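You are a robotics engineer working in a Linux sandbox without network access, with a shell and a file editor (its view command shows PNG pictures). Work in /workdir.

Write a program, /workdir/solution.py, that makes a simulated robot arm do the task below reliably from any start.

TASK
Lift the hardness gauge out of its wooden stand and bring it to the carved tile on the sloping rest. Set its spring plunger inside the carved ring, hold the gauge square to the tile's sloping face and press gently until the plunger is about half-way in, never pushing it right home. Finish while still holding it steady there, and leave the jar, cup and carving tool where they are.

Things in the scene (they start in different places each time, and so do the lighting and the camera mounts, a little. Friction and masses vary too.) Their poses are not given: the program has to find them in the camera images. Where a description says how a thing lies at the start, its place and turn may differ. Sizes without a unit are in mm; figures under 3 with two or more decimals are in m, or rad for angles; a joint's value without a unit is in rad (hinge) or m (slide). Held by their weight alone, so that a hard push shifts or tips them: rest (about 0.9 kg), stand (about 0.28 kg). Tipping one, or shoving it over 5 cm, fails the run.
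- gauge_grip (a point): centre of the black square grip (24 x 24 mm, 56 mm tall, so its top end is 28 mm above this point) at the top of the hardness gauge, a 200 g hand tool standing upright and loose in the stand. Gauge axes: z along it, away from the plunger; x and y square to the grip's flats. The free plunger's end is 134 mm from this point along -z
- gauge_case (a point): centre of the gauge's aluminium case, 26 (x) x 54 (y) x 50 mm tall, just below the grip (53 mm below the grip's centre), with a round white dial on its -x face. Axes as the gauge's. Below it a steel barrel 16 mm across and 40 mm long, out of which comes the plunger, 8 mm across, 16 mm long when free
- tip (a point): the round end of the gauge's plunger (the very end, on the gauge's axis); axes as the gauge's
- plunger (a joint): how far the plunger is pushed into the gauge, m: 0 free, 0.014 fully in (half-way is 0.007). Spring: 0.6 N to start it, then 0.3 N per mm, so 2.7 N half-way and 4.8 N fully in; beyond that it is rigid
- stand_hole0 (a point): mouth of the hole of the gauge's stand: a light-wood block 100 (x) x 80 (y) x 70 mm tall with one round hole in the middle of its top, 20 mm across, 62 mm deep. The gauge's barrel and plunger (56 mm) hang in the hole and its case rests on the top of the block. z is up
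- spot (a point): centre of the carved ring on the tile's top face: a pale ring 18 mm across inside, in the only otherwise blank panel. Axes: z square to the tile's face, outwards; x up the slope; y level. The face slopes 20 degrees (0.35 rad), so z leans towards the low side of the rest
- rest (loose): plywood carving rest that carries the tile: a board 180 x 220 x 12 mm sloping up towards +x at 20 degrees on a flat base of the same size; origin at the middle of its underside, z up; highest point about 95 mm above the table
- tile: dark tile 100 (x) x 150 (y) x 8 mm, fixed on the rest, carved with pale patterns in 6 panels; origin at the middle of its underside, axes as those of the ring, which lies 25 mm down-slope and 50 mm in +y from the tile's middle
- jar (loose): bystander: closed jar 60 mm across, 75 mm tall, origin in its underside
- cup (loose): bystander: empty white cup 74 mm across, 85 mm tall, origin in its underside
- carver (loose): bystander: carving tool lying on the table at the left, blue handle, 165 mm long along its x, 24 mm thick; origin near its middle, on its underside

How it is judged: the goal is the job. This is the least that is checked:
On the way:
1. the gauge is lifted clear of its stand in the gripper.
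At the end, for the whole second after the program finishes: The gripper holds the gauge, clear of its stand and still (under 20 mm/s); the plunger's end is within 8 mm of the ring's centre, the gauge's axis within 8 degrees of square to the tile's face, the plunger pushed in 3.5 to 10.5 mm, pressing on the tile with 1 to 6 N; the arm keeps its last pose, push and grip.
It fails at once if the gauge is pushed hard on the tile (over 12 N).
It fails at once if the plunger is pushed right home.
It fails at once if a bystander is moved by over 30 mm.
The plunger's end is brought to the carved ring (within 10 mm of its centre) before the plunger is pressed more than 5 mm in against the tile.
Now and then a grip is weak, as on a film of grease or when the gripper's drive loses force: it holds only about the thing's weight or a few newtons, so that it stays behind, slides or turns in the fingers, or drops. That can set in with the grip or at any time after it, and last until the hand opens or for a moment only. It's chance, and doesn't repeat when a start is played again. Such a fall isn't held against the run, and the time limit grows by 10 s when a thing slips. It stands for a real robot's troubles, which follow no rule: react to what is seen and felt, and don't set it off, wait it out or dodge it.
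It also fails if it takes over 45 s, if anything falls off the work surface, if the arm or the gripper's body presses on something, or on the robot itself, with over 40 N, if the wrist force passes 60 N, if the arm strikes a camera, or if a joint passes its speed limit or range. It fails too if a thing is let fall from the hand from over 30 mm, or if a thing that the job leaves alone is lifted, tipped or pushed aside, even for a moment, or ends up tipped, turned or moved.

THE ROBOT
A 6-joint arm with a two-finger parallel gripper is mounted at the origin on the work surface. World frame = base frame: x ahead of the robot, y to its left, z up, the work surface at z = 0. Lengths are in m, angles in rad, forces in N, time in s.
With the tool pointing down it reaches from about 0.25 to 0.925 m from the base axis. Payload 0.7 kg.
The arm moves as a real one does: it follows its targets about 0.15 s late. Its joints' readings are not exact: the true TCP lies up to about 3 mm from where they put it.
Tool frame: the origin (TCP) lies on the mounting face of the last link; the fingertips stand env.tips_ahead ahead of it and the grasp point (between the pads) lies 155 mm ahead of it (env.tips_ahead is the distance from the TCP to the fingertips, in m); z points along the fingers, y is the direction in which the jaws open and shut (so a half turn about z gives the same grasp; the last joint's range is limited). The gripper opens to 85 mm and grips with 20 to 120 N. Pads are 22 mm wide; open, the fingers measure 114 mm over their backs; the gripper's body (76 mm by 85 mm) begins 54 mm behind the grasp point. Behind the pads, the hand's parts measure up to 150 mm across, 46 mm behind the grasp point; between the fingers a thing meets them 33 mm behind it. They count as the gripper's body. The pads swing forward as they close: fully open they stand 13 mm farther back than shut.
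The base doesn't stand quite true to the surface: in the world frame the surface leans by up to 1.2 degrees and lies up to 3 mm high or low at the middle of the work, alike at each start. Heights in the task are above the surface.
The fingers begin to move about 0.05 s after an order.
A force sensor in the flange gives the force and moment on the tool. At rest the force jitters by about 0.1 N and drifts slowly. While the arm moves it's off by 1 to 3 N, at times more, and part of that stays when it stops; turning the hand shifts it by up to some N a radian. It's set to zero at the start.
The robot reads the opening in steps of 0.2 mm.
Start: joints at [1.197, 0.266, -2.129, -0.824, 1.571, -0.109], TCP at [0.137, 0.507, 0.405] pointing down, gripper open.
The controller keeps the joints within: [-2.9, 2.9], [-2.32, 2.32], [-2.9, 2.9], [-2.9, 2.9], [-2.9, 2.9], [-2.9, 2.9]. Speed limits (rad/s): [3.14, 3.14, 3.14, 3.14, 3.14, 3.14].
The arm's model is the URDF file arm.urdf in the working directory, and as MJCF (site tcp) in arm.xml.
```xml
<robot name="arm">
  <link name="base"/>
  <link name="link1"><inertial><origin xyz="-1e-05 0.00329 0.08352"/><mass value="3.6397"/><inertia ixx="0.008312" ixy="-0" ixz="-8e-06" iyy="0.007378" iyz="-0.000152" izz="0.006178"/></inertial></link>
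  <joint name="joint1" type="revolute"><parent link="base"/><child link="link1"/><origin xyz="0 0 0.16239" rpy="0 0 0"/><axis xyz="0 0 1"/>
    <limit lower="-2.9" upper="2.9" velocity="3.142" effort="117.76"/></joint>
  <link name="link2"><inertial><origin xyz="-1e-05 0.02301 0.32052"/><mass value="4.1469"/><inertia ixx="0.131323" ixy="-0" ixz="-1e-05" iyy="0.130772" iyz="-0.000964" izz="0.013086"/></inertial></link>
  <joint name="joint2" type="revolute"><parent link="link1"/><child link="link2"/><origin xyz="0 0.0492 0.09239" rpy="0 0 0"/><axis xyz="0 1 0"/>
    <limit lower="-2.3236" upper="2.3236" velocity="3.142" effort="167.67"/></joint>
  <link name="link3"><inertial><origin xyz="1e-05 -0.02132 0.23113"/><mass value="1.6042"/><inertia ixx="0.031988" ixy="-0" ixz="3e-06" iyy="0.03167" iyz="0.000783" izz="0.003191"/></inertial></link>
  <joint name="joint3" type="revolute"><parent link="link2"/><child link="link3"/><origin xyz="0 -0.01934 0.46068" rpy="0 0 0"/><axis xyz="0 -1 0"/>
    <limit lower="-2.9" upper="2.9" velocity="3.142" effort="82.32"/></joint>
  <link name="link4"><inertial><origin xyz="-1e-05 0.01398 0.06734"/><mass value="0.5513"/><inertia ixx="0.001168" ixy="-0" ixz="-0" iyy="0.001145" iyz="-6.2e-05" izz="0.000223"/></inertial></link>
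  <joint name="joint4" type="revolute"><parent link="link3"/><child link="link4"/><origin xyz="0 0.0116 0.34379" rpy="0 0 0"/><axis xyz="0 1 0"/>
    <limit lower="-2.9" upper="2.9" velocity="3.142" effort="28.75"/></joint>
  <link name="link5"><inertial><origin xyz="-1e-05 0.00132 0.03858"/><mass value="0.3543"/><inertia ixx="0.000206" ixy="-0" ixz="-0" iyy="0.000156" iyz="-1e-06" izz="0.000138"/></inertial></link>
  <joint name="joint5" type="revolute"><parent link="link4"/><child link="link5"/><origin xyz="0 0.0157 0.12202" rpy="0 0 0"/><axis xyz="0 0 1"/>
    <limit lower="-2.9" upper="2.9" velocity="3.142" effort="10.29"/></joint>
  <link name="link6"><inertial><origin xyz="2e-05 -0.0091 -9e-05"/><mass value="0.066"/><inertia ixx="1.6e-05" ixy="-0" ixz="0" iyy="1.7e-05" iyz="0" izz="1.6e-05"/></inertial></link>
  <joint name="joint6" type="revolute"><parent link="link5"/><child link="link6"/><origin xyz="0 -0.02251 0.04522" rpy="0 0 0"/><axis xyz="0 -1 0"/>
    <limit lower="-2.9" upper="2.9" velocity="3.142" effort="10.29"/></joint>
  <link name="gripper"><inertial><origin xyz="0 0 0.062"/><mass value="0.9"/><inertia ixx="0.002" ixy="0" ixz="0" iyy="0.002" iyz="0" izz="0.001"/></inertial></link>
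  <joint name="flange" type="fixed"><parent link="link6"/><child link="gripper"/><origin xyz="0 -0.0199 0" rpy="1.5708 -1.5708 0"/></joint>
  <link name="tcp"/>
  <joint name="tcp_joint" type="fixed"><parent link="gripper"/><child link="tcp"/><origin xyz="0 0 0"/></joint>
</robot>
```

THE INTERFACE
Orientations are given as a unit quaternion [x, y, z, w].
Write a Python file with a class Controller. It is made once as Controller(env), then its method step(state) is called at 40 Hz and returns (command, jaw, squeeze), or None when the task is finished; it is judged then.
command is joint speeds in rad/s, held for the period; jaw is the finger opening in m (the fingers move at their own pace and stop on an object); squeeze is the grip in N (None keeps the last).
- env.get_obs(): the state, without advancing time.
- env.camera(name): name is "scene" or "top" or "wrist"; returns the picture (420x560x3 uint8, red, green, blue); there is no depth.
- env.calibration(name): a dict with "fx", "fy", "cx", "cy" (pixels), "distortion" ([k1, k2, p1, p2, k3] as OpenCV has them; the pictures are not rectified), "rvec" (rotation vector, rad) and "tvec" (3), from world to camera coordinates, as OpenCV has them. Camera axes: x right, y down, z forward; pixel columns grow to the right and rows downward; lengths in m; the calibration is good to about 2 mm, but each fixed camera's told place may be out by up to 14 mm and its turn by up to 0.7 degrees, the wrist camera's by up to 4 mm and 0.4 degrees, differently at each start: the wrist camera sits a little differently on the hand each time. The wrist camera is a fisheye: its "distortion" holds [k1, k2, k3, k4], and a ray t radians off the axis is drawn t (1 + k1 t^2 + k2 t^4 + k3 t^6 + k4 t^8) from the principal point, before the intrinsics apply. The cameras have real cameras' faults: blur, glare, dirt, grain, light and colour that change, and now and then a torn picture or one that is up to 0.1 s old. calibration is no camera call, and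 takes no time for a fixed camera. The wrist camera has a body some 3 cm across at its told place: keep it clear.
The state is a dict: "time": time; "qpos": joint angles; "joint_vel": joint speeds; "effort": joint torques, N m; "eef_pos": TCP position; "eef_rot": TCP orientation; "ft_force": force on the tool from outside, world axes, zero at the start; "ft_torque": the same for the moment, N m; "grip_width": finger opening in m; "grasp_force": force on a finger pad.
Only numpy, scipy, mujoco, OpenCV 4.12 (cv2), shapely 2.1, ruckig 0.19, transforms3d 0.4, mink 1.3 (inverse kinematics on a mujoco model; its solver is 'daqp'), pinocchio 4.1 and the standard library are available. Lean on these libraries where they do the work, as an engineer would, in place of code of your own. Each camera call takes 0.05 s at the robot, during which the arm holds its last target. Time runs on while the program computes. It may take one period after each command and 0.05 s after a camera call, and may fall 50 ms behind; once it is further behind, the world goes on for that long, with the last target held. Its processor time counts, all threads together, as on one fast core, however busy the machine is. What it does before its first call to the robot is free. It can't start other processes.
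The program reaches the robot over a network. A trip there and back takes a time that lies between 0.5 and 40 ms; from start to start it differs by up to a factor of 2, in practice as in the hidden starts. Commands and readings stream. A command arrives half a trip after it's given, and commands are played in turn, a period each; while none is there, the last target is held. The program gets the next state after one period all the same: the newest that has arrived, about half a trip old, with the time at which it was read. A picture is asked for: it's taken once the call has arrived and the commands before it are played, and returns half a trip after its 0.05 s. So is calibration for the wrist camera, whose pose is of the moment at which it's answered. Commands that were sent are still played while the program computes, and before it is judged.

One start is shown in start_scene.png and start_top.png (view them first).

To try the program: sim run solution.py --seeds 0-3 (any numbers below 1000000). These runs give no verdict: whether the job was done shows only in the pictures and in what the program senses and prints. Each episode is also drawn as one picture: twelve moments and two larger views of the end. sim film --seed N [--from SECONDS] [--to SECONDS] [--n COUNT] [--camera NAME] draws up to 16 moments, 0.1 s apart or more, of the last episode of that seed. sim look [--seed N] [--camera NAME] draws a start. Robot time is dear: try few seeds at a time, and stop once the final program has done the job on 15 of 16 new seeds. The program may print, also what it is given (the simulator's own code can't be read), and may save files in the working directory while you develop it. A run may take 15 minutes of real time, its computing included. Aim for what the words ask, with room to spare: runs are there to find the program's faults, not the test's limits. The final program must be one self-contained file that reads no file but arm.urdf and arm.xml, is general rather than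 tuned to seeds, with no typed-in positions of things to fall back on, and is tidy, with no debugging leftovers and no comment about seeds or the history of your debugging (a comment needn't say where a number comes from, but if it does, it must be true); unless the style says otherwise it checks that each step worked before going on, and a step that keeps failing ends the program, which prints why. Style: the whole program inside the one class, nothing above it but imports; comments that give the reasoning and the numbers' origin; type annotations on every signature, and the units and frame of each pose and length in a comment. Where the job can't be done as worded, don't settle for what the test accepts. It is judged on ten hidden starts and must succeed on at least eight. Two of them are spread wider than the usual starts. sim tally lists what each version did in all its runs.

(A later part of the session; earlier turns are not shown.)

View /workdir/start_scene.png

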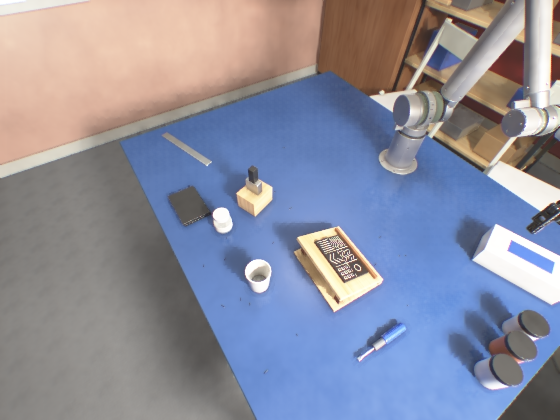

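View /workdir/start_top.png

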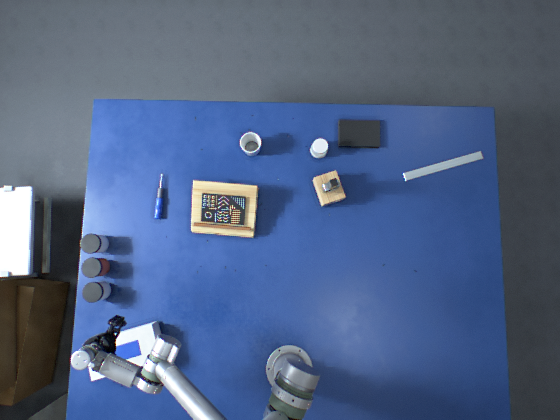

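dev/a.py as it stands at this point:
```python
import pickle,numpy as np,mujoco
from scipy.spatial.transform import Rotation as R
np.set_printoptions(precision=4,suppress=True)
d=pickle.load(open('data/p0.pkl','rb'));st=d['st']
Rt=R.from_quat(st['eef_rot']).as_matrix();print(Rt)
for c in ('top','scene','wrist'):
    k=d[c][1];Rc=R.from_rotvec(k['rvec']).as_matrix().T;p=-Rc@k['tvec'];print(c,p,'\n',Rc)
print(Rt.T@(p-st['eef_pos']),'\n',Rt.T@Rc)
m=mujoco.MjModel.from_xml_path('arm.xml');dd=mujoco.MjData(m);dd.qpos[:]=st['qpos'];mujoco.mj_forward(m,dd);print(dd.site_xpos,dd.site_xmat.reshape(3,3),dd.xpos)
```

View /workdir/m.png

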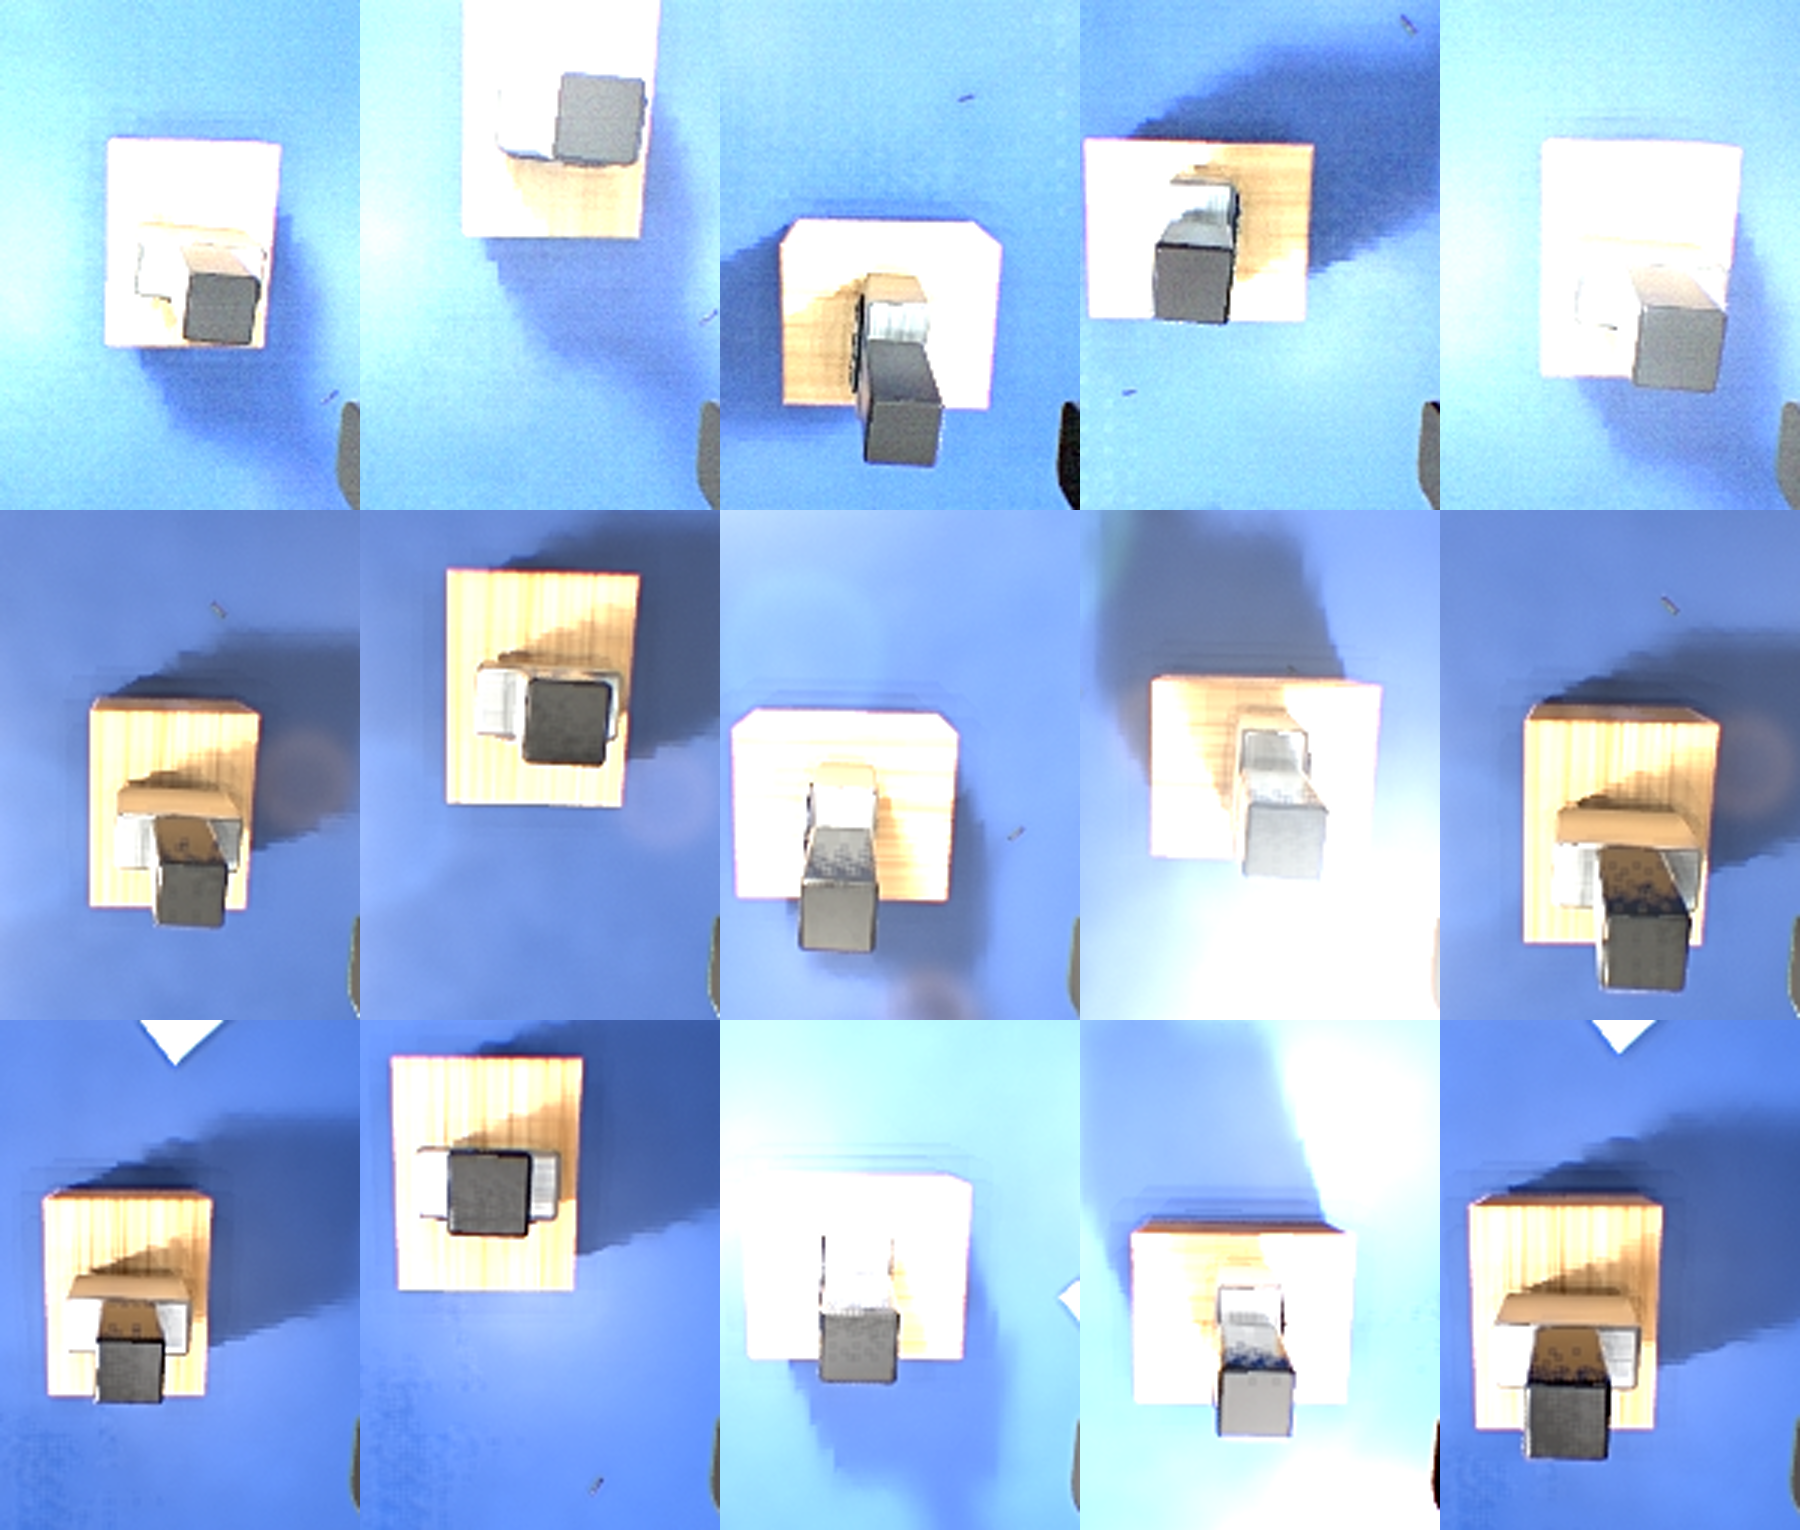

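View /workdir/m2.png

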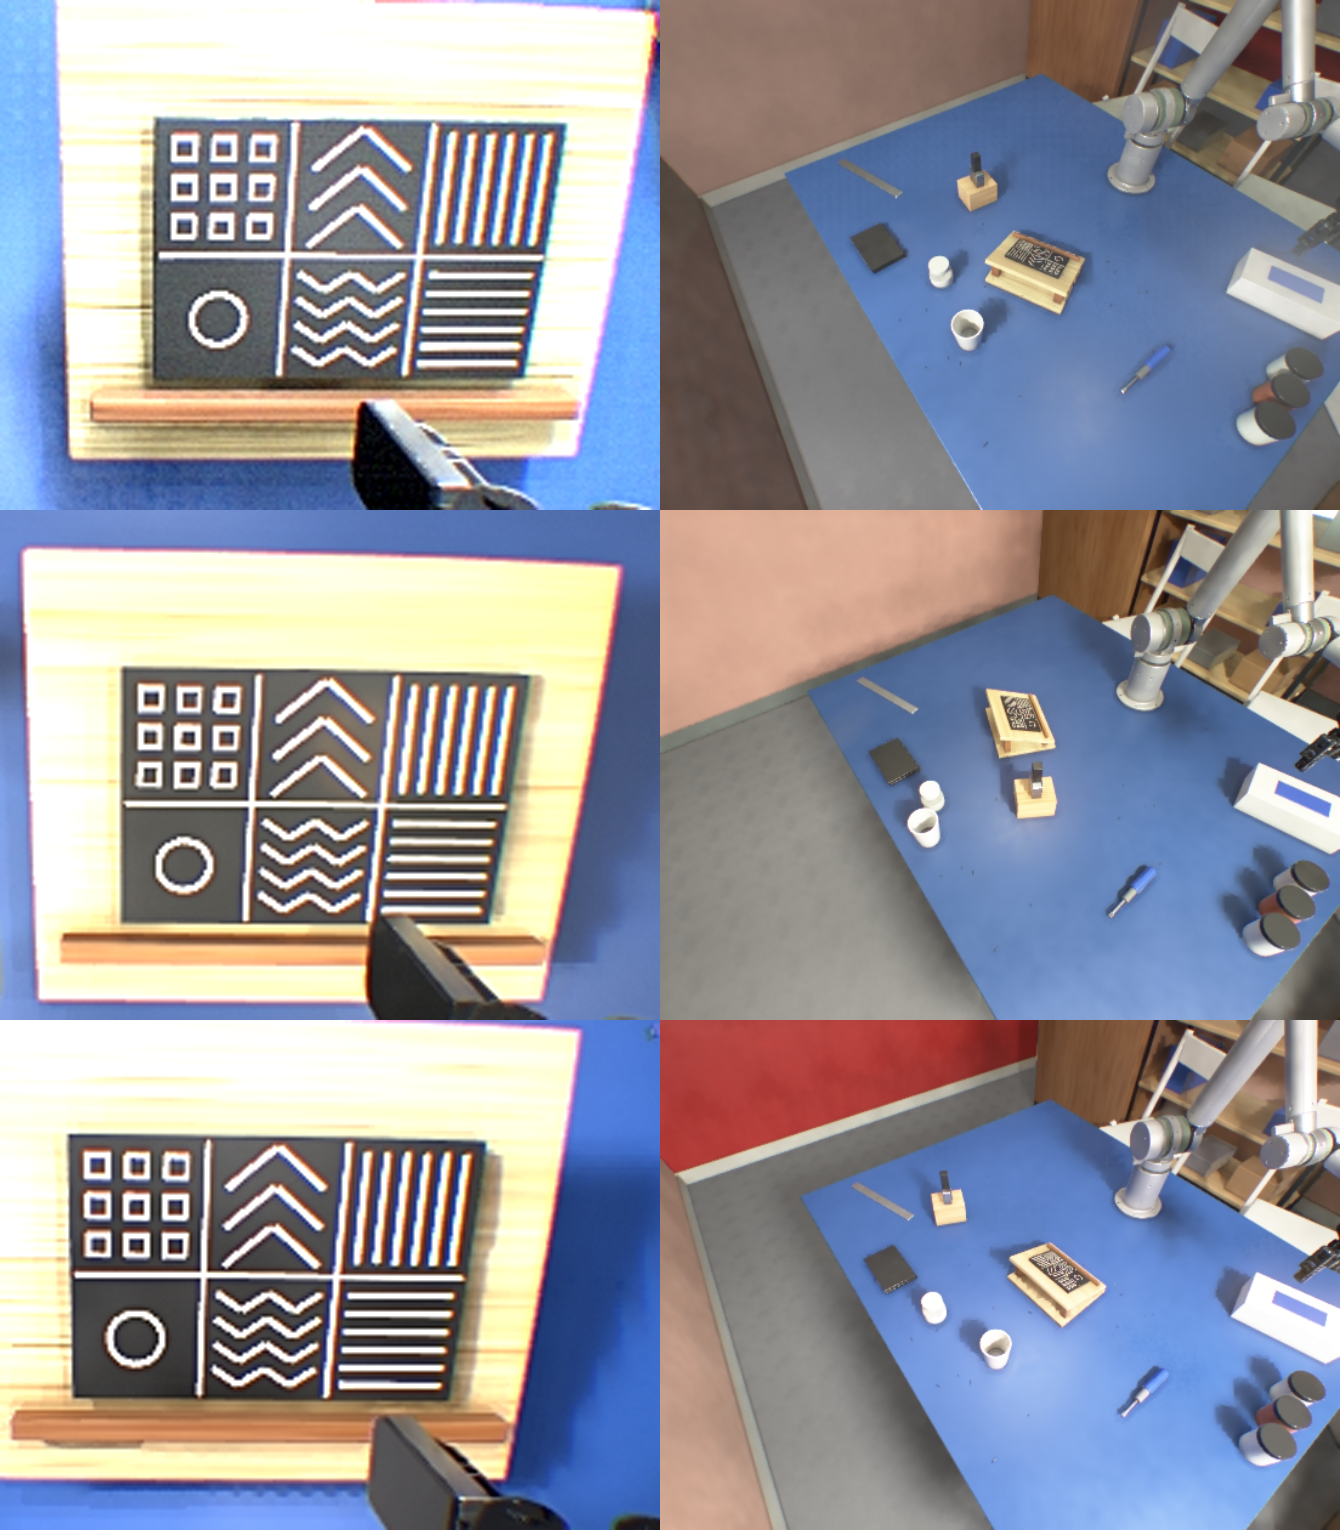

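```bash
cd /workdir; cat > dev/part_a.py <<'E'
from collections.abc import Generator
from types import SimpleNamespace
from typing import Any

import cv2
import mink
import mujoco
import numpy as np
import ruckig
from scipy.optimize import least_squares
from scipy.spatial.transform import Rotation


class Controller:
    """Takes the hardness gauge from its stand and presses it half-way in on the tile's ring.

    Units are m, rad, N and s. A pose is a 4 x 4 matrix, in the world frame unless its
    comment says otherwise.
    """

    Steps = Generator[np.ndarray, None, Any]
    PERIOD = 0.025
    SLOPE = np.radians(20)
    RING = np.array([-0.025, 0.05, 0.0])
    TILE_HEIGHT = 0.069
    STAND_HEIGHT = 0.07
    GRIP_ABOVE_STAND = 0.078
    GRIP_HALF = 0.028
    TIP_BELOW_GRIP = 0.134

    def __init__(self, env: Any) -> None:
        self.env = env
        self.models = {
            "tile": self.tile_model(),
            "stand": self.outline(0.05, 0.04, 0.008, -1),
            "grip": self.outline(0.012, 0.012, 0.003, 1),
        }
        self.sights: list[SimpleNamespace] = []
        self.belief = {"mount": np.zeros(6), "lean": np.zeros(2), "seat": np.zeros(3)}

    # ---------------------------------------------------------------- geometry

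    @staticmethod
    def pose(place: Any = (0, 0, 0), turn: Any = (0, 0, 0)) -> np.ndarray:
        """Pose from a place (m) and a rotation vector (rad), in whatever frame they are given."""
        out = np.eye(4)
        out[:3, :3] = cv2.Rodrigues(np.array(turn, float))[0]
        out[:3, 3] = place
        return out

    @staticmethod
    def apply(pose: np.ndarray, points: np.ndarray) -> np.ndarray:
        """Points (..., 3; m) given in the pose's own frame, expressed in its parent frame."""
        return points @ pose[:3, :3].T + pose[:3, 3]

    @classmethod
    def project(cls, lens: dict, to_camera: np.ndarray, points: np.ndarray) -> np.ndarray:
        """Pixels (..., 2) of points (..., 3; m) that `to_camera` takes to the camera frame."""
        p = cls.apply(to_camera, points)
        k = lens["distortion"]
        across = np.hypot(p[..., 0], p[..., 1]) + 1e-9
        if len(k) == 4:
            t = np.arctan2(across, p[..., 2])
            radius = t * np.polyval([k[3], k[2], k[1], k[0], 1], t * t)
        else:
            t = across / p[..., 2]
            radius = t * np.polyval([k[4], k[1], k[0], 1], t * t)
        return p[..., :2] * (radius / across)[..., None] * [lens["fx"], lens["fy"]] + [lens["cx"], lens["cy"]]

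    @classmethod
    def sample(cls, image: np.ndarray, lens: dict, to_camera: np.ndarray, points: np.ndarray) -> np.ndarray:
        """The image's values at a 2-D array of points (m), framed as for `project`."""
        pixels = cls.project(lens, to_camera, points).astype(np.float32)
        return cv2.remap(image, pixels, None, cv2.INTER_LINEAR, borderMode=cv2.BORDER_REPLICATE)

    @staticmethod
    def grid(half_x: float, half_y: float, cell: float) -> np.ndarray:
        """Points (m) covering a rectangle about the origin in z = 0; rows run along x."""
        nx, ny = round(half_x / cell), round(half_y / cell)
        x, y = np.mgrid[-nx:nx + 1, -ny:ny + 1] * cell
        return np.dstack([x, y, np.zeros_like(x)])

    def place_of(self, part: str, belief: dict | None = None) -> np.ndarray:
        """Pose of the middle of a part's top face ("tile", "stand" or "grip")."""
        b = belief or self.belief
        *place, yaw = b["tile" if part == "tile" else "stand"]
        base = self.pose(place, (*b["lean"], 0)) @ self.pose(turn=(0, 0, yaw))
        if part == "tile":
            return base @ self.pose(turn=(0, -self.SLOPE, 0))
        if part == "grip":
            x, y, twist = b["seat"]
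            return base @ self.pose((x, y, self.GRIP_ABOVE_STAND + self.GRIP_HALF), (0, 0, twist))
        return base

    def to_camera(self, tool: np.ndarray, belief: dict | None = None) -> np.ndarray:
        """World-to-wrist-camera transform with the hand at the pose `tool`."""
        mount = (belief or self.belief)["mount"]
        return np.linalg.inv(tool @ self.told_mount @ self.pose(mount[:3], mount[3:]))

    # ---------------------------------------------------------------- models

    @staticmethod
    def stroke(start: Any, end: Any, spacing: float, kind: int) -> np.ndarray:
        """Model rows (point, unit normal, kind) along a line in a part's z = 0 plane (m).

        Kind is 0 for a pale line, and 1 or -1 for an edge that gets lighter or darker
        along the normal, which points to the right of the line's direction.
        """
        start, end = np.array([*start, 0.0]), np.array([*end, 0.0])
        length = np.linalg.norm(end - start)
        points = np.linspace(start, end, round(length / spacing) + 1)[1:-1]
        normal = np.cross(end - start, [0, 0, 1]) / length
        return np.array([[*p, *normal, kind] for p in points])

    @classmethod
    def outline(cls, half_x: float, half_y: float, spacing: float, kind: int) -> np.ndarray:
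        """Model rows round a rectangle (m, part frame), normals pointing outwards."""
        corners = [(half_x, -half_y), (half_x, half_y), (-half_x, half_y), (-half_x, -half_y)]
        return np.vstack([cls.stroke(corners[i - 1], corners[i], spacing, kind) for i in range(4)])

    @classmethod
    def tile_model(cls) -> np.ndarray:
        """The ring, the lines between the six 50 mm panels, and the tile's rim (m, tile frame)."""
        angles = np.linspace(0, 2 * np.pi, 24, endpoint=False)
        spokes = np.c_[np.cos(angles), np.sin(angles), 0 * angles]
        rows = [np.c_[cls.RING + 0.01 * spokes, spokes, 0 * angles], cls.outline(0.05, 0.075, 0.01, 1)]
        rows += [cls.stroke((0, y), (0, y + 0.05), 0.006, 0) for y in (-0.075, -0.025, 0.025)]
        rows += [cls.stroke((x, y), (x + 0.05, y), 0.006, 0) for x in (-0.05, 0) for y in (-0.025, 0.025)]
        return np.vstack(rows)

    # ---------------------------------------------------------------- coarse search

    @staticmethod
    def warmth(image: np.ndarray) -> np.ndarray:
        """Red against blue, whatever the brightness: wood > 0, white and grey 0, the table < 0."""
        smooth = cv2.GaussianBlur(image, (0, 0), 0.8)
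        red, blue = smooth[..., 0], smooth[..., 2]
        return np.clip((red - blue) / (red + blue + 20), -0.15, 0.15)

    @staticmethod
    def patch_mean(plan: np.ndarray, cell: float, yaw: float, box: tuple) -> np.ndarray:
        """Mean of a plan view over a box (x0, x1, y0, y1; m) turned by yaw about each cell."""
        n = int(np.hypot(max(map(abs, box[:2])), max(map(abs, box[2:]))) / cell) + 1
        x, y = np.mgrid[-n:n + 1, -n:n + 1] * cell
        u, v = x * np.cos(yaw) + y * np.sin(yaw), y * np.cos(yaw) - x * np.sin(yaw)
        mask = ((u >= box[0]) & (u <= box[1]) & (v >= box[2]) & (v <= box[3])).astype(np.float32)
        return cv2.filter2D(plan, -1, mask / mask.sum(), borderType=cv2.BORDER_REPLICATE)

    def block_scores(self, plan: np.ndarray, cell: float, half_x: float, half_y: float, yaws: np.ndarray) -> np.ndarray:
        """For each yaw and cell: how much warmer a rectangle's (m) rim is than what lies outside it."""
        scores = []
        w = 0.02
        for yaw in yaws:
            sides = []
            for quarter, (a, b) in enumerate([(half_x, half_y), (half_y, half_x)] * 2):
                turn = yaw + quarter * np.pi / 2
                sides.append(self.patch_mean(plan, cell, turn, (a - w, a, -b, b))
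                             - self.patch_mean(plan, cell, turn, (a, a + w, -b, b)))
            scores.append(np.mean(sides, 0) + np.min(sides, 0))
        return np.array(scores)

    def survey(self, pictures: list[tuple[np.ndarray, dict]]) -> tuple[list, list]:
        """Likely (x, y, yaw) of the rest and of the stand, best first, from the fixed cameras."""
        cell = 0.007
        points = self.grid(0.45, 0.7, cell) + [0.5, 0, 0.055]
        radius = np.hypot(points[..., 0], points[..., 1])
        free = (radius > 0.25) & (radius < 0.9)
        plans = [self.sample(self.warmth(image), lens, self.pose(lens["tvec"], lens["rvec"]), points)
                 for image, lens in pictures]
        plan = 0.65 * plans[0] + 0.35 * plans[1]
        yaws = np.radians(np.arange(-90, 90, 10))
        found = []
        for half_x, half_y in ((0.088, 0.11), (0.05, 0.04)):
            scores = self.block_scores(plan, cell, half_x, half_y, yaws)
            allowed, guesses = free.copy(), []
            for _ in range(3):
                k, i, j = np.unravel_index(np.argmax(np.where(allowed, scores, -1)), scores.shape)
                guesses.append((*points[i, j, :2], yaws[k], scores[k,i,j]))
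                near = np.linalg.norm(points - points[i, j], axis=-1)
                allowed &= near > 1.5 * half_y
                if not found and len(guesses) == 1:
                    free &= near > 0.11
            found.append(guesses)
        return found[0], found[1]

    # ---------------------------------------------------------------- wrist camera

    def line_strength(self, view: SimpleNamespace, pose: np.ndarray, model: np.ndarray, span: float, cell: float) -> tuple[float, np.ndarray]:
        """Slide a model over its own plane; return the best match (0..1) and the pose there."""
        points, normals, kinds = model[:, :3], model[:, 3:6], model[:, 6]
        half = np.abs(points).max(0)[:2] + span + 2 * cell
        plan = self.sample(view.grey, self.lens, self.to_camera(view.tool) @ pose, self.grid(*half, cell))
        plan = cv2.GaussianBlur(plan, (0, 0), 0.8)
        n = round(span / cell)
        middle = np.array(plan.shape) // 2

        def window(point: np.ndarray) -> np.ndarray:
            i, j = middle + np.round(point[:2] / cell).astype(int)
            return plan[i - n:i + n + 1, j - n:j + n + 1]

        total = np.zeros((2 * n + 1, 2 * n + 1), np.float32)
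        for point, normal, kind in zip(points, normals, kinds):
            if kind:
                step = kind * (window(point + 1.5 * cell * normal) - window(point - 1.5 * cell * normal))
            else:
                step = window(point) - np.maximum(window(point + 2 * cell * normal), window(point - 2 * cell * normal))
            total += step / (np.abs(step) + 12)
        i, j = np.unravel_index(np.argmax(total), total.shape)
        return total[i, j] / len(model), pose @ self.pose(((i - n) * cell, (j - n) * cell, 0))

    def search(self, view: SimpleNamespace, part: str, yaws: np.ndarray, span: float, cell: float) -> float:
        """Move the belief about a part to its best match within `span` (m) and the given turns."""
        key = "seat" if part == "grip" else part
        best = -1.0
        start = self.belief[key].copy()
        for yaw in yaws:
            values = start.copy()
            values[-1] += yaw
            pose = self.place_of(part, {**self.belief, key: values})
            score, found = self.line_strength(view, pose, self.models[part], span, cell)
            if score > best:
                shift = found[:3, 3] - pose[:3, 3]
                if part == "grip":
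                    values[:2] += (shift @ self.place_of("stand")[:3, :3])[:2]
                else:
                    eye = np.linalg.inv(self.to_camera(view.tool))[:3, 3]
                    ray = found[:3, 3] - eye
                    values[:3] = eye + ray * (start[2] - eye[2]) / ray[2]
                best, self.belief[key] = score, values
        return best

    def trace(self, image: np.ndarray, to_camera: np.ndarray, model: np.ndarray, reach: float) -> SimpleNamespace:
        """Look for each model row within `reach` pixels along its normal."""
        points, normals, kinds = model[:, :3], model[:, 3:6], model[:, 6]
        pixels = self.project(self.lens, to_camera, points)
        along = self.project(self.lens, to_camera, points + 1e-4 * np.cross(normals, [0, 0, 1])) - pixels
        along /= np.linalg.norm(along, axis=1, keepdims=True)
        across = along[:, ::-1] * [1, -1]
        outwards = self.project(self.lens, to_camera, points + 1e-4 * normals) - pixels
        across *= np.sign(np.sum(across * outwards, 1))[:, None]
        pitch = 0.25
        offsets = np.arange(-reach - 2, reach + 2 + pitch / 2, pitch)
        lines = pixels[:, None] + offsets[:, None] * across[:, None]
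        profile = np.mean([cv2.remap(image, (lines + s * along[:, None]).astype(np.float32), None, cv2.INTER_CUBIC,
                                     borderMode=cv2.BORDER_REPLICATE) for s in (-1.5, -0.5, 0.5, 1.5)], 0)
        profile = cv2.GaussianBlur(profile, (9, 1), 2)
        edge = kinds[:, None] * (profile[:, 12:-4] - profile[:, 4:-12])
        line = profile[:, 8:-8] - (profile[:, 16:] + profile[:, :-16]) / 2
        response = np.where(kinds[:, None] == 0, line, edge)
        peak = response.argmax(1)
        good = (peak > 0) & (peak < response.shape[1] - 1) & (response.max(1) > 8)
        found = pixels + offsets[8:-8][peak][:, None] * across
        return SimpleNamespace(points=points[good], pixels=found[good], across=across[good],
                               is_edge=kinds[good] != 0, share=good.mean(), total=len(model))

    def misfit(self, marks: SimpleNamespace, to_camera: np.ndarray) -> np.ndarray:
        """Distance (pixels) from each traced mark to where its model point is drawn."""
        return np.sum((marks.pixels - self.project(self.lens, to_camera, marks.points)) * marks.across, 1)

    def adjust(self, sights: list[SimpleNamespace], spreads: dict) -> None:
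        """Fit the named beliefs to the traced marks, each held to its prior by its spread."""
        keys = list(spreads)
        cuts = np.cumsum([len(self.belief[key]) for key in keys])
        spread = np.concatenate([spreads[key] for key in keys])
        start = np.concatenate([self.belief[key] for key in keys])
        prior = np.concatenate([self.belief[key] if key in ("tile", "stand") else 0 * self.belief[key] for key in keys])

        def unpack(x: np.ndarray) -> dict:
            return {**self.belief, **dict(zip(keys, np.split(prior + x[:cuts[-1]] * spread, cuts[:-1])))}

        def residuals(x: np.ndarray) -> np.ndarray:
            belief = unpack(x)
            places = {part: self.place_of(part, belief) for part in {s.part for s in sights}}
            errors = np.concatenate([self.misfit(s.marks, self.to_camera(s.view.tool, belief) @ places[s.part])
                                     - swell * s.marks.is_edge for s, swell in zip(sights, x[cuts[-1]:])])
            return np.r_[np.sign(errors) * np.sqrt(np.log1p((errors / 0.5) ** 2)) * 0.5, x[:cuts[-1]], x[cuts[-1]:] / 0.5]

        x = least_squares(residuals, np.r_[(start - prior) / spread, np.zeros(len(sights))], method="lm", ftol=1e-3, xtol=1e-3).x
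        self.belief = unpack(x)
        for s, swell in zip(sights, x[cuts[-1]:]):
            errors = self.misfit(s.marks, self.to_camera(s.view.tool) @ self.place_of(s.part)) - swell * s.marks.is_edge
            s.agreement = np.sum(np.abs(errors) < 0.8) / s.marks.total
            s.swell = swell

    def refine(self, sights: list[SimpleNamespace], spreads: dict, reaches: tuple) -> None:
        for reach in reaches:
            for s in sights:
                image = s.view.red if s.part == "stand" else s.view.grey
                s.marks = self.trace(image, self.to_camera(s.view.tool) @ self.place_of(s.part), self.models[s.part], reach)
            self.adjust(sights, spreads)
E
cat > dev/t1.py <<'E'
import sys,pickle,time;sys.path.insert(0,'dev')
from part_a import *
np.set_printoptions(precision=4,suppress=True,linewidth=150)
cv2.setNumThreads(1)
def T(st): return Controller.pose(st['eef_pos'],Rotation.from_quat(st['eef_rot']).as_rotvec())
rows=[]
for n in range(3):
    sh=pickle.load(open(f'data/p1_{n}.pkl','rb'))[0]
    c=Controller(None);k=sh[2][3];c.lens=k;c.told_mount=np.linalg.inv(c.pose(k['tvec'],k['rvec'])@T(sh[2][4]))
    t=time.process_time();R,S=c.survey([(s[2].astype(np.float32),s[3]) for s in sh[:2]]);print(np.array(R),np.array(S),time.process_time()-t,sep='\n')
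    V=[SimpleNamespace(tool=T(s[4]),grey=s[2].astype(np.float32).mean(2),red=s[2][...,0].astype(np.float32),im=s[2]) for s in sh[4:]]
    for flip in (np.pi,0):
        c.belief['tile']=np.array([*R[0][:2],c.TILE_HEIGHT,R[0][2]+flip])
        t=time.process_time();print('tile',c.search(V[0],'tile',np.radians(np.arange(-12,13,3)),.04,.0012),c.belief['tile'],time.process_time()-t)
    sp={'tile':[.02,.02,.01,.1]}
    si=[SimpleNamespace(view=v,part='tile') for v in V[:3]]
    c.refine(si[:1],sp,(3,2));print(c.belief)
    b=dict(c.belief)
    for s in si[1:]:
        c.belief=dict(b);print(c.search(s.view,'tile',[0],.015,.0012),c.belief['tile']);c.refine([s],sp,(3,2));print(c.belief['tile'],s.agreement)
    sp.update(mount=[.003]*3+[.005]*3,lean=[.015]*2)
    t=time.process_time();c.adjust(si,sp);c.refine(si,sp,(2,));print(c.belief,[(s.agreement,s.swell) for s in si],time.process_time()-t)
    c.belief['stand']=np.array([*S[0][:2],.07,S[0][2]])
    v=V[4];v2=SimpleNamespace(tool=v.tool,grey=v.red)
    print('stand',c.search(v2,'stand',np.radians(np.arange(-90,90,6)),.04,.002),c.belief['stand'])
    print('grip',c.search(v,'grip',np.radians(np.arange(-45,45,7.5)),.008,.001),c.belief['seat'])
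    g=[SimpleNamespace(view=v,part=p) for v in (V[4],V[7]) for p in ('stand','grip')]
    sg={'stand':[.02,.02,.01,.1],'seat':[.001,.001,.3]}
    c.refine(g[:2],sg,(3,));c.refine(g,sg,(4,2));print(c.belief,[(s.agreement,s.swell) for s in g])
    t=time.process_time();c.refine(si+g,{**sp,**sg},(2,));print(c.belief,[(s.agreement,s.swell) for s in si+g],time.process_time()-t)
    row=[]
    for v in V[1:]:
        im=cv2.resize(v.im[90:290,225:365,::-1],None,fx=2,fy=2,interpolation=cv2.INTER_CUBIC)
        for p in c.models:
            for u in c.project(c.lens,c.to_camera(v.tool)@c.place_of(p),c.models[p][:,:3]): cv2.circle(im,tuple(np.round((u-[225,90]+.5)*2-.5).astype(int)),1,(0,0,255),-1)
        row.append(im)
    rows.append(np.hstack(row))
cv2.imwrite('m.png',np.vstack(rows))
E
OMP_NUM_THREADS=1 python dev/t1.py
```

View /workdir/m.png

```text
[[ 0.507   0.119   0.5236  0.2545]
 [ 0.528  -0.252  -1.5708  0.0421]
 [ 0.626   0.     -1.0472  0.0416]]
[[ 0.465  -0.217  -0.1745  0.246 ]
 [ 0.528  -0.203   0.3491  0.1122]
 [ 0.773   0.161   1.3963  0.1086]]
0.30569054000000007
tile 0.08259987 [0.4943 0.0933 0.069  3.6128] 0.03252537000000011
tile 0.3956325 [0.5101 0.0974 0.069  0.4189] 0.03211249999999999
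{'mount': array([0., 0., 0., 0., 0., 0.]), 'lean': array([0., 0.]), 'seat': array([0., 0., 0.]), 'tile': array([0.5091, 0.0988, 0.0726, 0.4405])}
0.79676527 [0.5126 0.1004 0.0726 0.4405]
[0.512  0.0997 0.0743 0.4374] 0.9915966386554622
0.52812314 [0.5093 0.0952 0.0726 0.4405]
[0.5092 0.0951 0.0727 0.4377] 0.7310924369747899
{'mount': array([ 0.0019, -0.0008, -0.0002,  0.002 ,  0.0022, -0.0001]), 'lean': array([0.0073, 0.0046]), 'seat': array([0., 0., 0.]), 'tile': array([0.5112, 0.0971, 0.0738, 0.4413])} [(np.float64(0.8739495798319328), np.float64(-0.32537672695509395)), (np.float64(0.9915966386554622), np.float64(-0.006880059444914608)), (np.float64(0.7394957983193278), np.float64(0.2256246772475933))] 0.033749119999999966
stand 0.81995124 [ 0.4757 -0.2371  0.07   -0.1745]
grip 0.83118266 [-0.002  0.001  0.   ]
{'mount': array([ 0.0019, -0.0008, -0.0002,  0.002 ,  0.0022, -0.0001]), 'lean': array([0.0073, 0.0046]), 'seat': array([-0.0018, -0.0007, -0.0563]), 'tile': array([0.5112, 0.0971, 0.0738, 0.4413]), 'stand': array([ 0.4766, -0.2359,  0.0669, -0.117 ])} [(np.float64(0.95), np.float64(0.8425803762166845)), (np.float64(0.6785714285714286), np.float64(-0.09242898383830608)), (np.float64(0.625), np.float64(0.9769064272273897)), (np.float64(0.9642857142857143), np.float64(-0.11168187507335095))]
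{'mount': array([ 0.0016, -0.001 , -0.0003,  0.0012,  0.0036, -0.004 ]), 'lean': array([ 0.0098, -0.0046]), 'seat': array([-0.001 , -0.0004, -0.06  ]), 'tile': array([0.5113, 0.0973, 0.0741, 0.4459]), 'stand': array([ 0.4767, -0.2358,  0.0665, -0.1125])} [(np.float64(0.8991596638655462), np.float64(-0.3150399256063864)), (np.float64(0.9663865546218487), np.float64(-0.07457745381033595)), (np.float64(0.6974789915966386), np.float64(0.23145435267331613)), (np.float64(0.975), np.float64(0.9055600109031737)), (np.float64(0.8214285714285714), np.float64(-0.05973401203532567)), (np.float64(0.575), np.float64(0.9350995183542428)), (np.float64(1.0), np.float64(-0.07387341669054492))] 0.05702600000000002
[[ 0.451  -0.126  -0.3491  0.3226]
 [ 0.514   0.028  -0.3491  0.0651]
 [ 0.598   0.203  -0.5236  0.0543]]
[[ 0.598   0.133  -0.5236  0.3005]
 [ 0.836  -0.203   0.1745  0.1794]
 [ 0.878   0.056  -0.6981  0.1075]]
0.29720888999999995
tile 0.13159987 [ 0.4706 -0.1419  0.069   2.7402] 0.03250490999999989
tile 0.4028348 [ 0.4297 -0.1254  0.069  -0.4014] 0.03166190999999996
{'mount': array([0., 0., 0., 0., 0., 0.]), 'lean': array([0., 0.]), 'seat': array([0., 0., 0.]), 'tile': array([ 0.4293, -0.1257,  0.0688, -0.4194])}
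0.66639304 [ 0.4319 -0.1229  0.0688 -0.4194]
[ 0.4309 -0.1228  0.0702 -0.4234] 0.9411764705882353
0.5636873 [ 0.4321 -0.129   0.0688 -0.4194]
[ 0.4315 -0.1292  0.0685 -0.4232] 0.8907563025210085
{'mount': array([-0.0014, -0.0027, -0.0007, -0.0017,  0.0009, -0.0001]), 'lean': array([ 0.0111, -0.0072]), 'seat': array([0., 0., 0.]), 'tile': array([ 0.4318, -0.1254,  0.0703, -0.4188])} [(np.float64(0.9915966386554622), np.float64(-0.14283004761939333)), (np.float64(0.9411764705882353), np.float64(-0.18628026758472754)), (np.float64(0.907563025210084), np.float64(-0.2900116504849096))] 0.03643521000000005
stand 0.9167716 [ 0.5806  0.1269  0.07   -0.5236]
grip 0.90288013 [0.001 0.001 0.   ]
{'mount': array([-0.0014, -0.0027, -0.0007, -0.0017,  0.0009, -0.0001]), 'lean': array([ 0.0111, -0.0072]), 'seat': array([ 0.0005,  0.0004, -0.0369]), 'tile': array([ 0.4318, -0.1254,  0.0703, -0.4188]), 'stand': array([ 0.5816,  0.1278,  0.0704, -0.5402])} [(np.float64(1.0), np.float64(0.6332616994750836)), (np.float64(1.0), np.float64(-0.1167709805349905)), (np.float64(0.55), np.float64(0.40310192133118966)), (np.float64(0.5), np.float64(-0.2938696132334232))]
{'mount': array([-0.0014, -0.0027, -0.0007, -0.002 ,  0.0006, -0.0066]), 'lean': array([ 0.0112, -0.0036]), 'seat': array([ 0.0003,  0.    , -0.0352]), 'tile': array([ 0.4322, -0.1255,  0.0704, -0.4127]), 'stand': array([ 0.5818,  0.1281,  0.0706, -0.5335])} [(np.float64(0.9915966386554622), np.float64(-0.1491600154697532)), (np.float64(0.9411764705882353), np.float64(-0.17079604145254124)), (np.float64(0.907563025210084), np.float64(-0.27170815274853377)), (np.float64(1.0), np.float64(0.6110645242406809)), (np.float64(1.0), np.float64(-0.15035720674441086)), (np.float64(0.85), np.float64(0.5361038107095252)), (np.float64(0.6428571428571429), np.float64(-0.3459712863166969))] 0.04826944000000011
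[[ 0.465   0.084   0.      0.2445]
 [ 0.633  -0.343   1.0472  0.0709]
 [ 0.773   0.07   -0.3491  0.0603]]
[[ 0.563  -0.35   -0.3491  0.2807]
 [ 0.829  -0.217  -1.3963  0.12  ]
 [ 0.528   0.175   0.8727  0.0993]]
0.316118699
tile 0.16080199 [0.45   0.0913 0.069  3.1416] 0.03450228000000011
tile 0.39648107 [0.4597 0.0936 0.069  0.0524] 0.03501200999999998
{'mount': array([0., 0., 0., 0., 0., 0.]), 'lean': array([0., 0.]), 'seat': array([0., 0., 0.]), 'tile': array([0.4594, 0.0939, 0.0748, 0.0729])}
0.7681721 [0.4594 0.0939 0.0748 0.0729]
[0.4584 0.0933 0.0759 0.0694] 0.907563025210084
0.7554017 [0.4594 0.0939 0.0748 0.0729]
[0.4594 0.0942 0.0742 0.0699] 0.8991596638655462
{'mount': array([-0.0005,  0.0002,  0.0001, -0.002 ,  0.0012,  0.0001]), 'lean': array([0.0087, 0.0003]), 'seat': array([0., 0., 0.]), 'tile': array([0.4586, 0.094 , 0.0753, 0.074 ])} [(np.float64(1.0), np.float64(-0.18810768035205233)), (np.float64(0.8907563025210085), np.float64(-0.12252997742536288)), (np.float64(0.8991596638655462), np.float64(-0.0968011395082938))] 0.025109090000000167
stand 0.90859306 [ 0.562  -0.3384  0.07   -0.4538]
grip 0.90952253 [ 0.    -0.002  0.   ]
{'mount': array([-0.0005,  0.0002,  0.0001, -0.002 ,  0.0012,  0.0001]), 'lean': array([0.0087, 0.0003]), 'seat': array([ 0.0002, -0.0013, -0.0332]), 'tile': array([0.4586, 0.094 , 0.0753, 0.074 ]), 'stand': array([ 0.5611, -0.3381,  0.0669, -0.4143])} [(np.float64(1.0), np.float64(0.5877699106636303)), (np.float64(1.0), np.float64(-0.019304324163426843)), (np.float64(0.85), np.float64(0.4335487033101463)), (np.float64(0.75), np.float64(-0.27077371604463785))]
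{'mount': array([-0.0007,  0.0003,  0.0001, -0.0014,  0.0021, -0.0018]), 'lean': array([ 0.0122, -0.0022]), 'seat': array([ 0.0002, -0.0009, -0.0356]), 'tile': array([0.4587, 0.094 , 0.0753, 0.077 ]), 'stand': array([ 0.5612, -0.338 ,  0.0668, -0.4121])} [(np.float64(1.0), np.float64(-0.17572938500544386)), (np.float64(0.8907563025210085), np.float64(-0.13452414845005714)), (np.float64(0.8991596638655462), np.float64(-0.07653072475206124)), (np.float64(1.0), np.float64(0.5911870767193779)), (np.float64(1.0), np.float64(-0.015440806078384823)), (np.float64(0.875), np.float64(0.4658460515658429)), (np.float64(0.7142857142857143), np.float64(-0.255389587505625))] 0.051921529999999994
```

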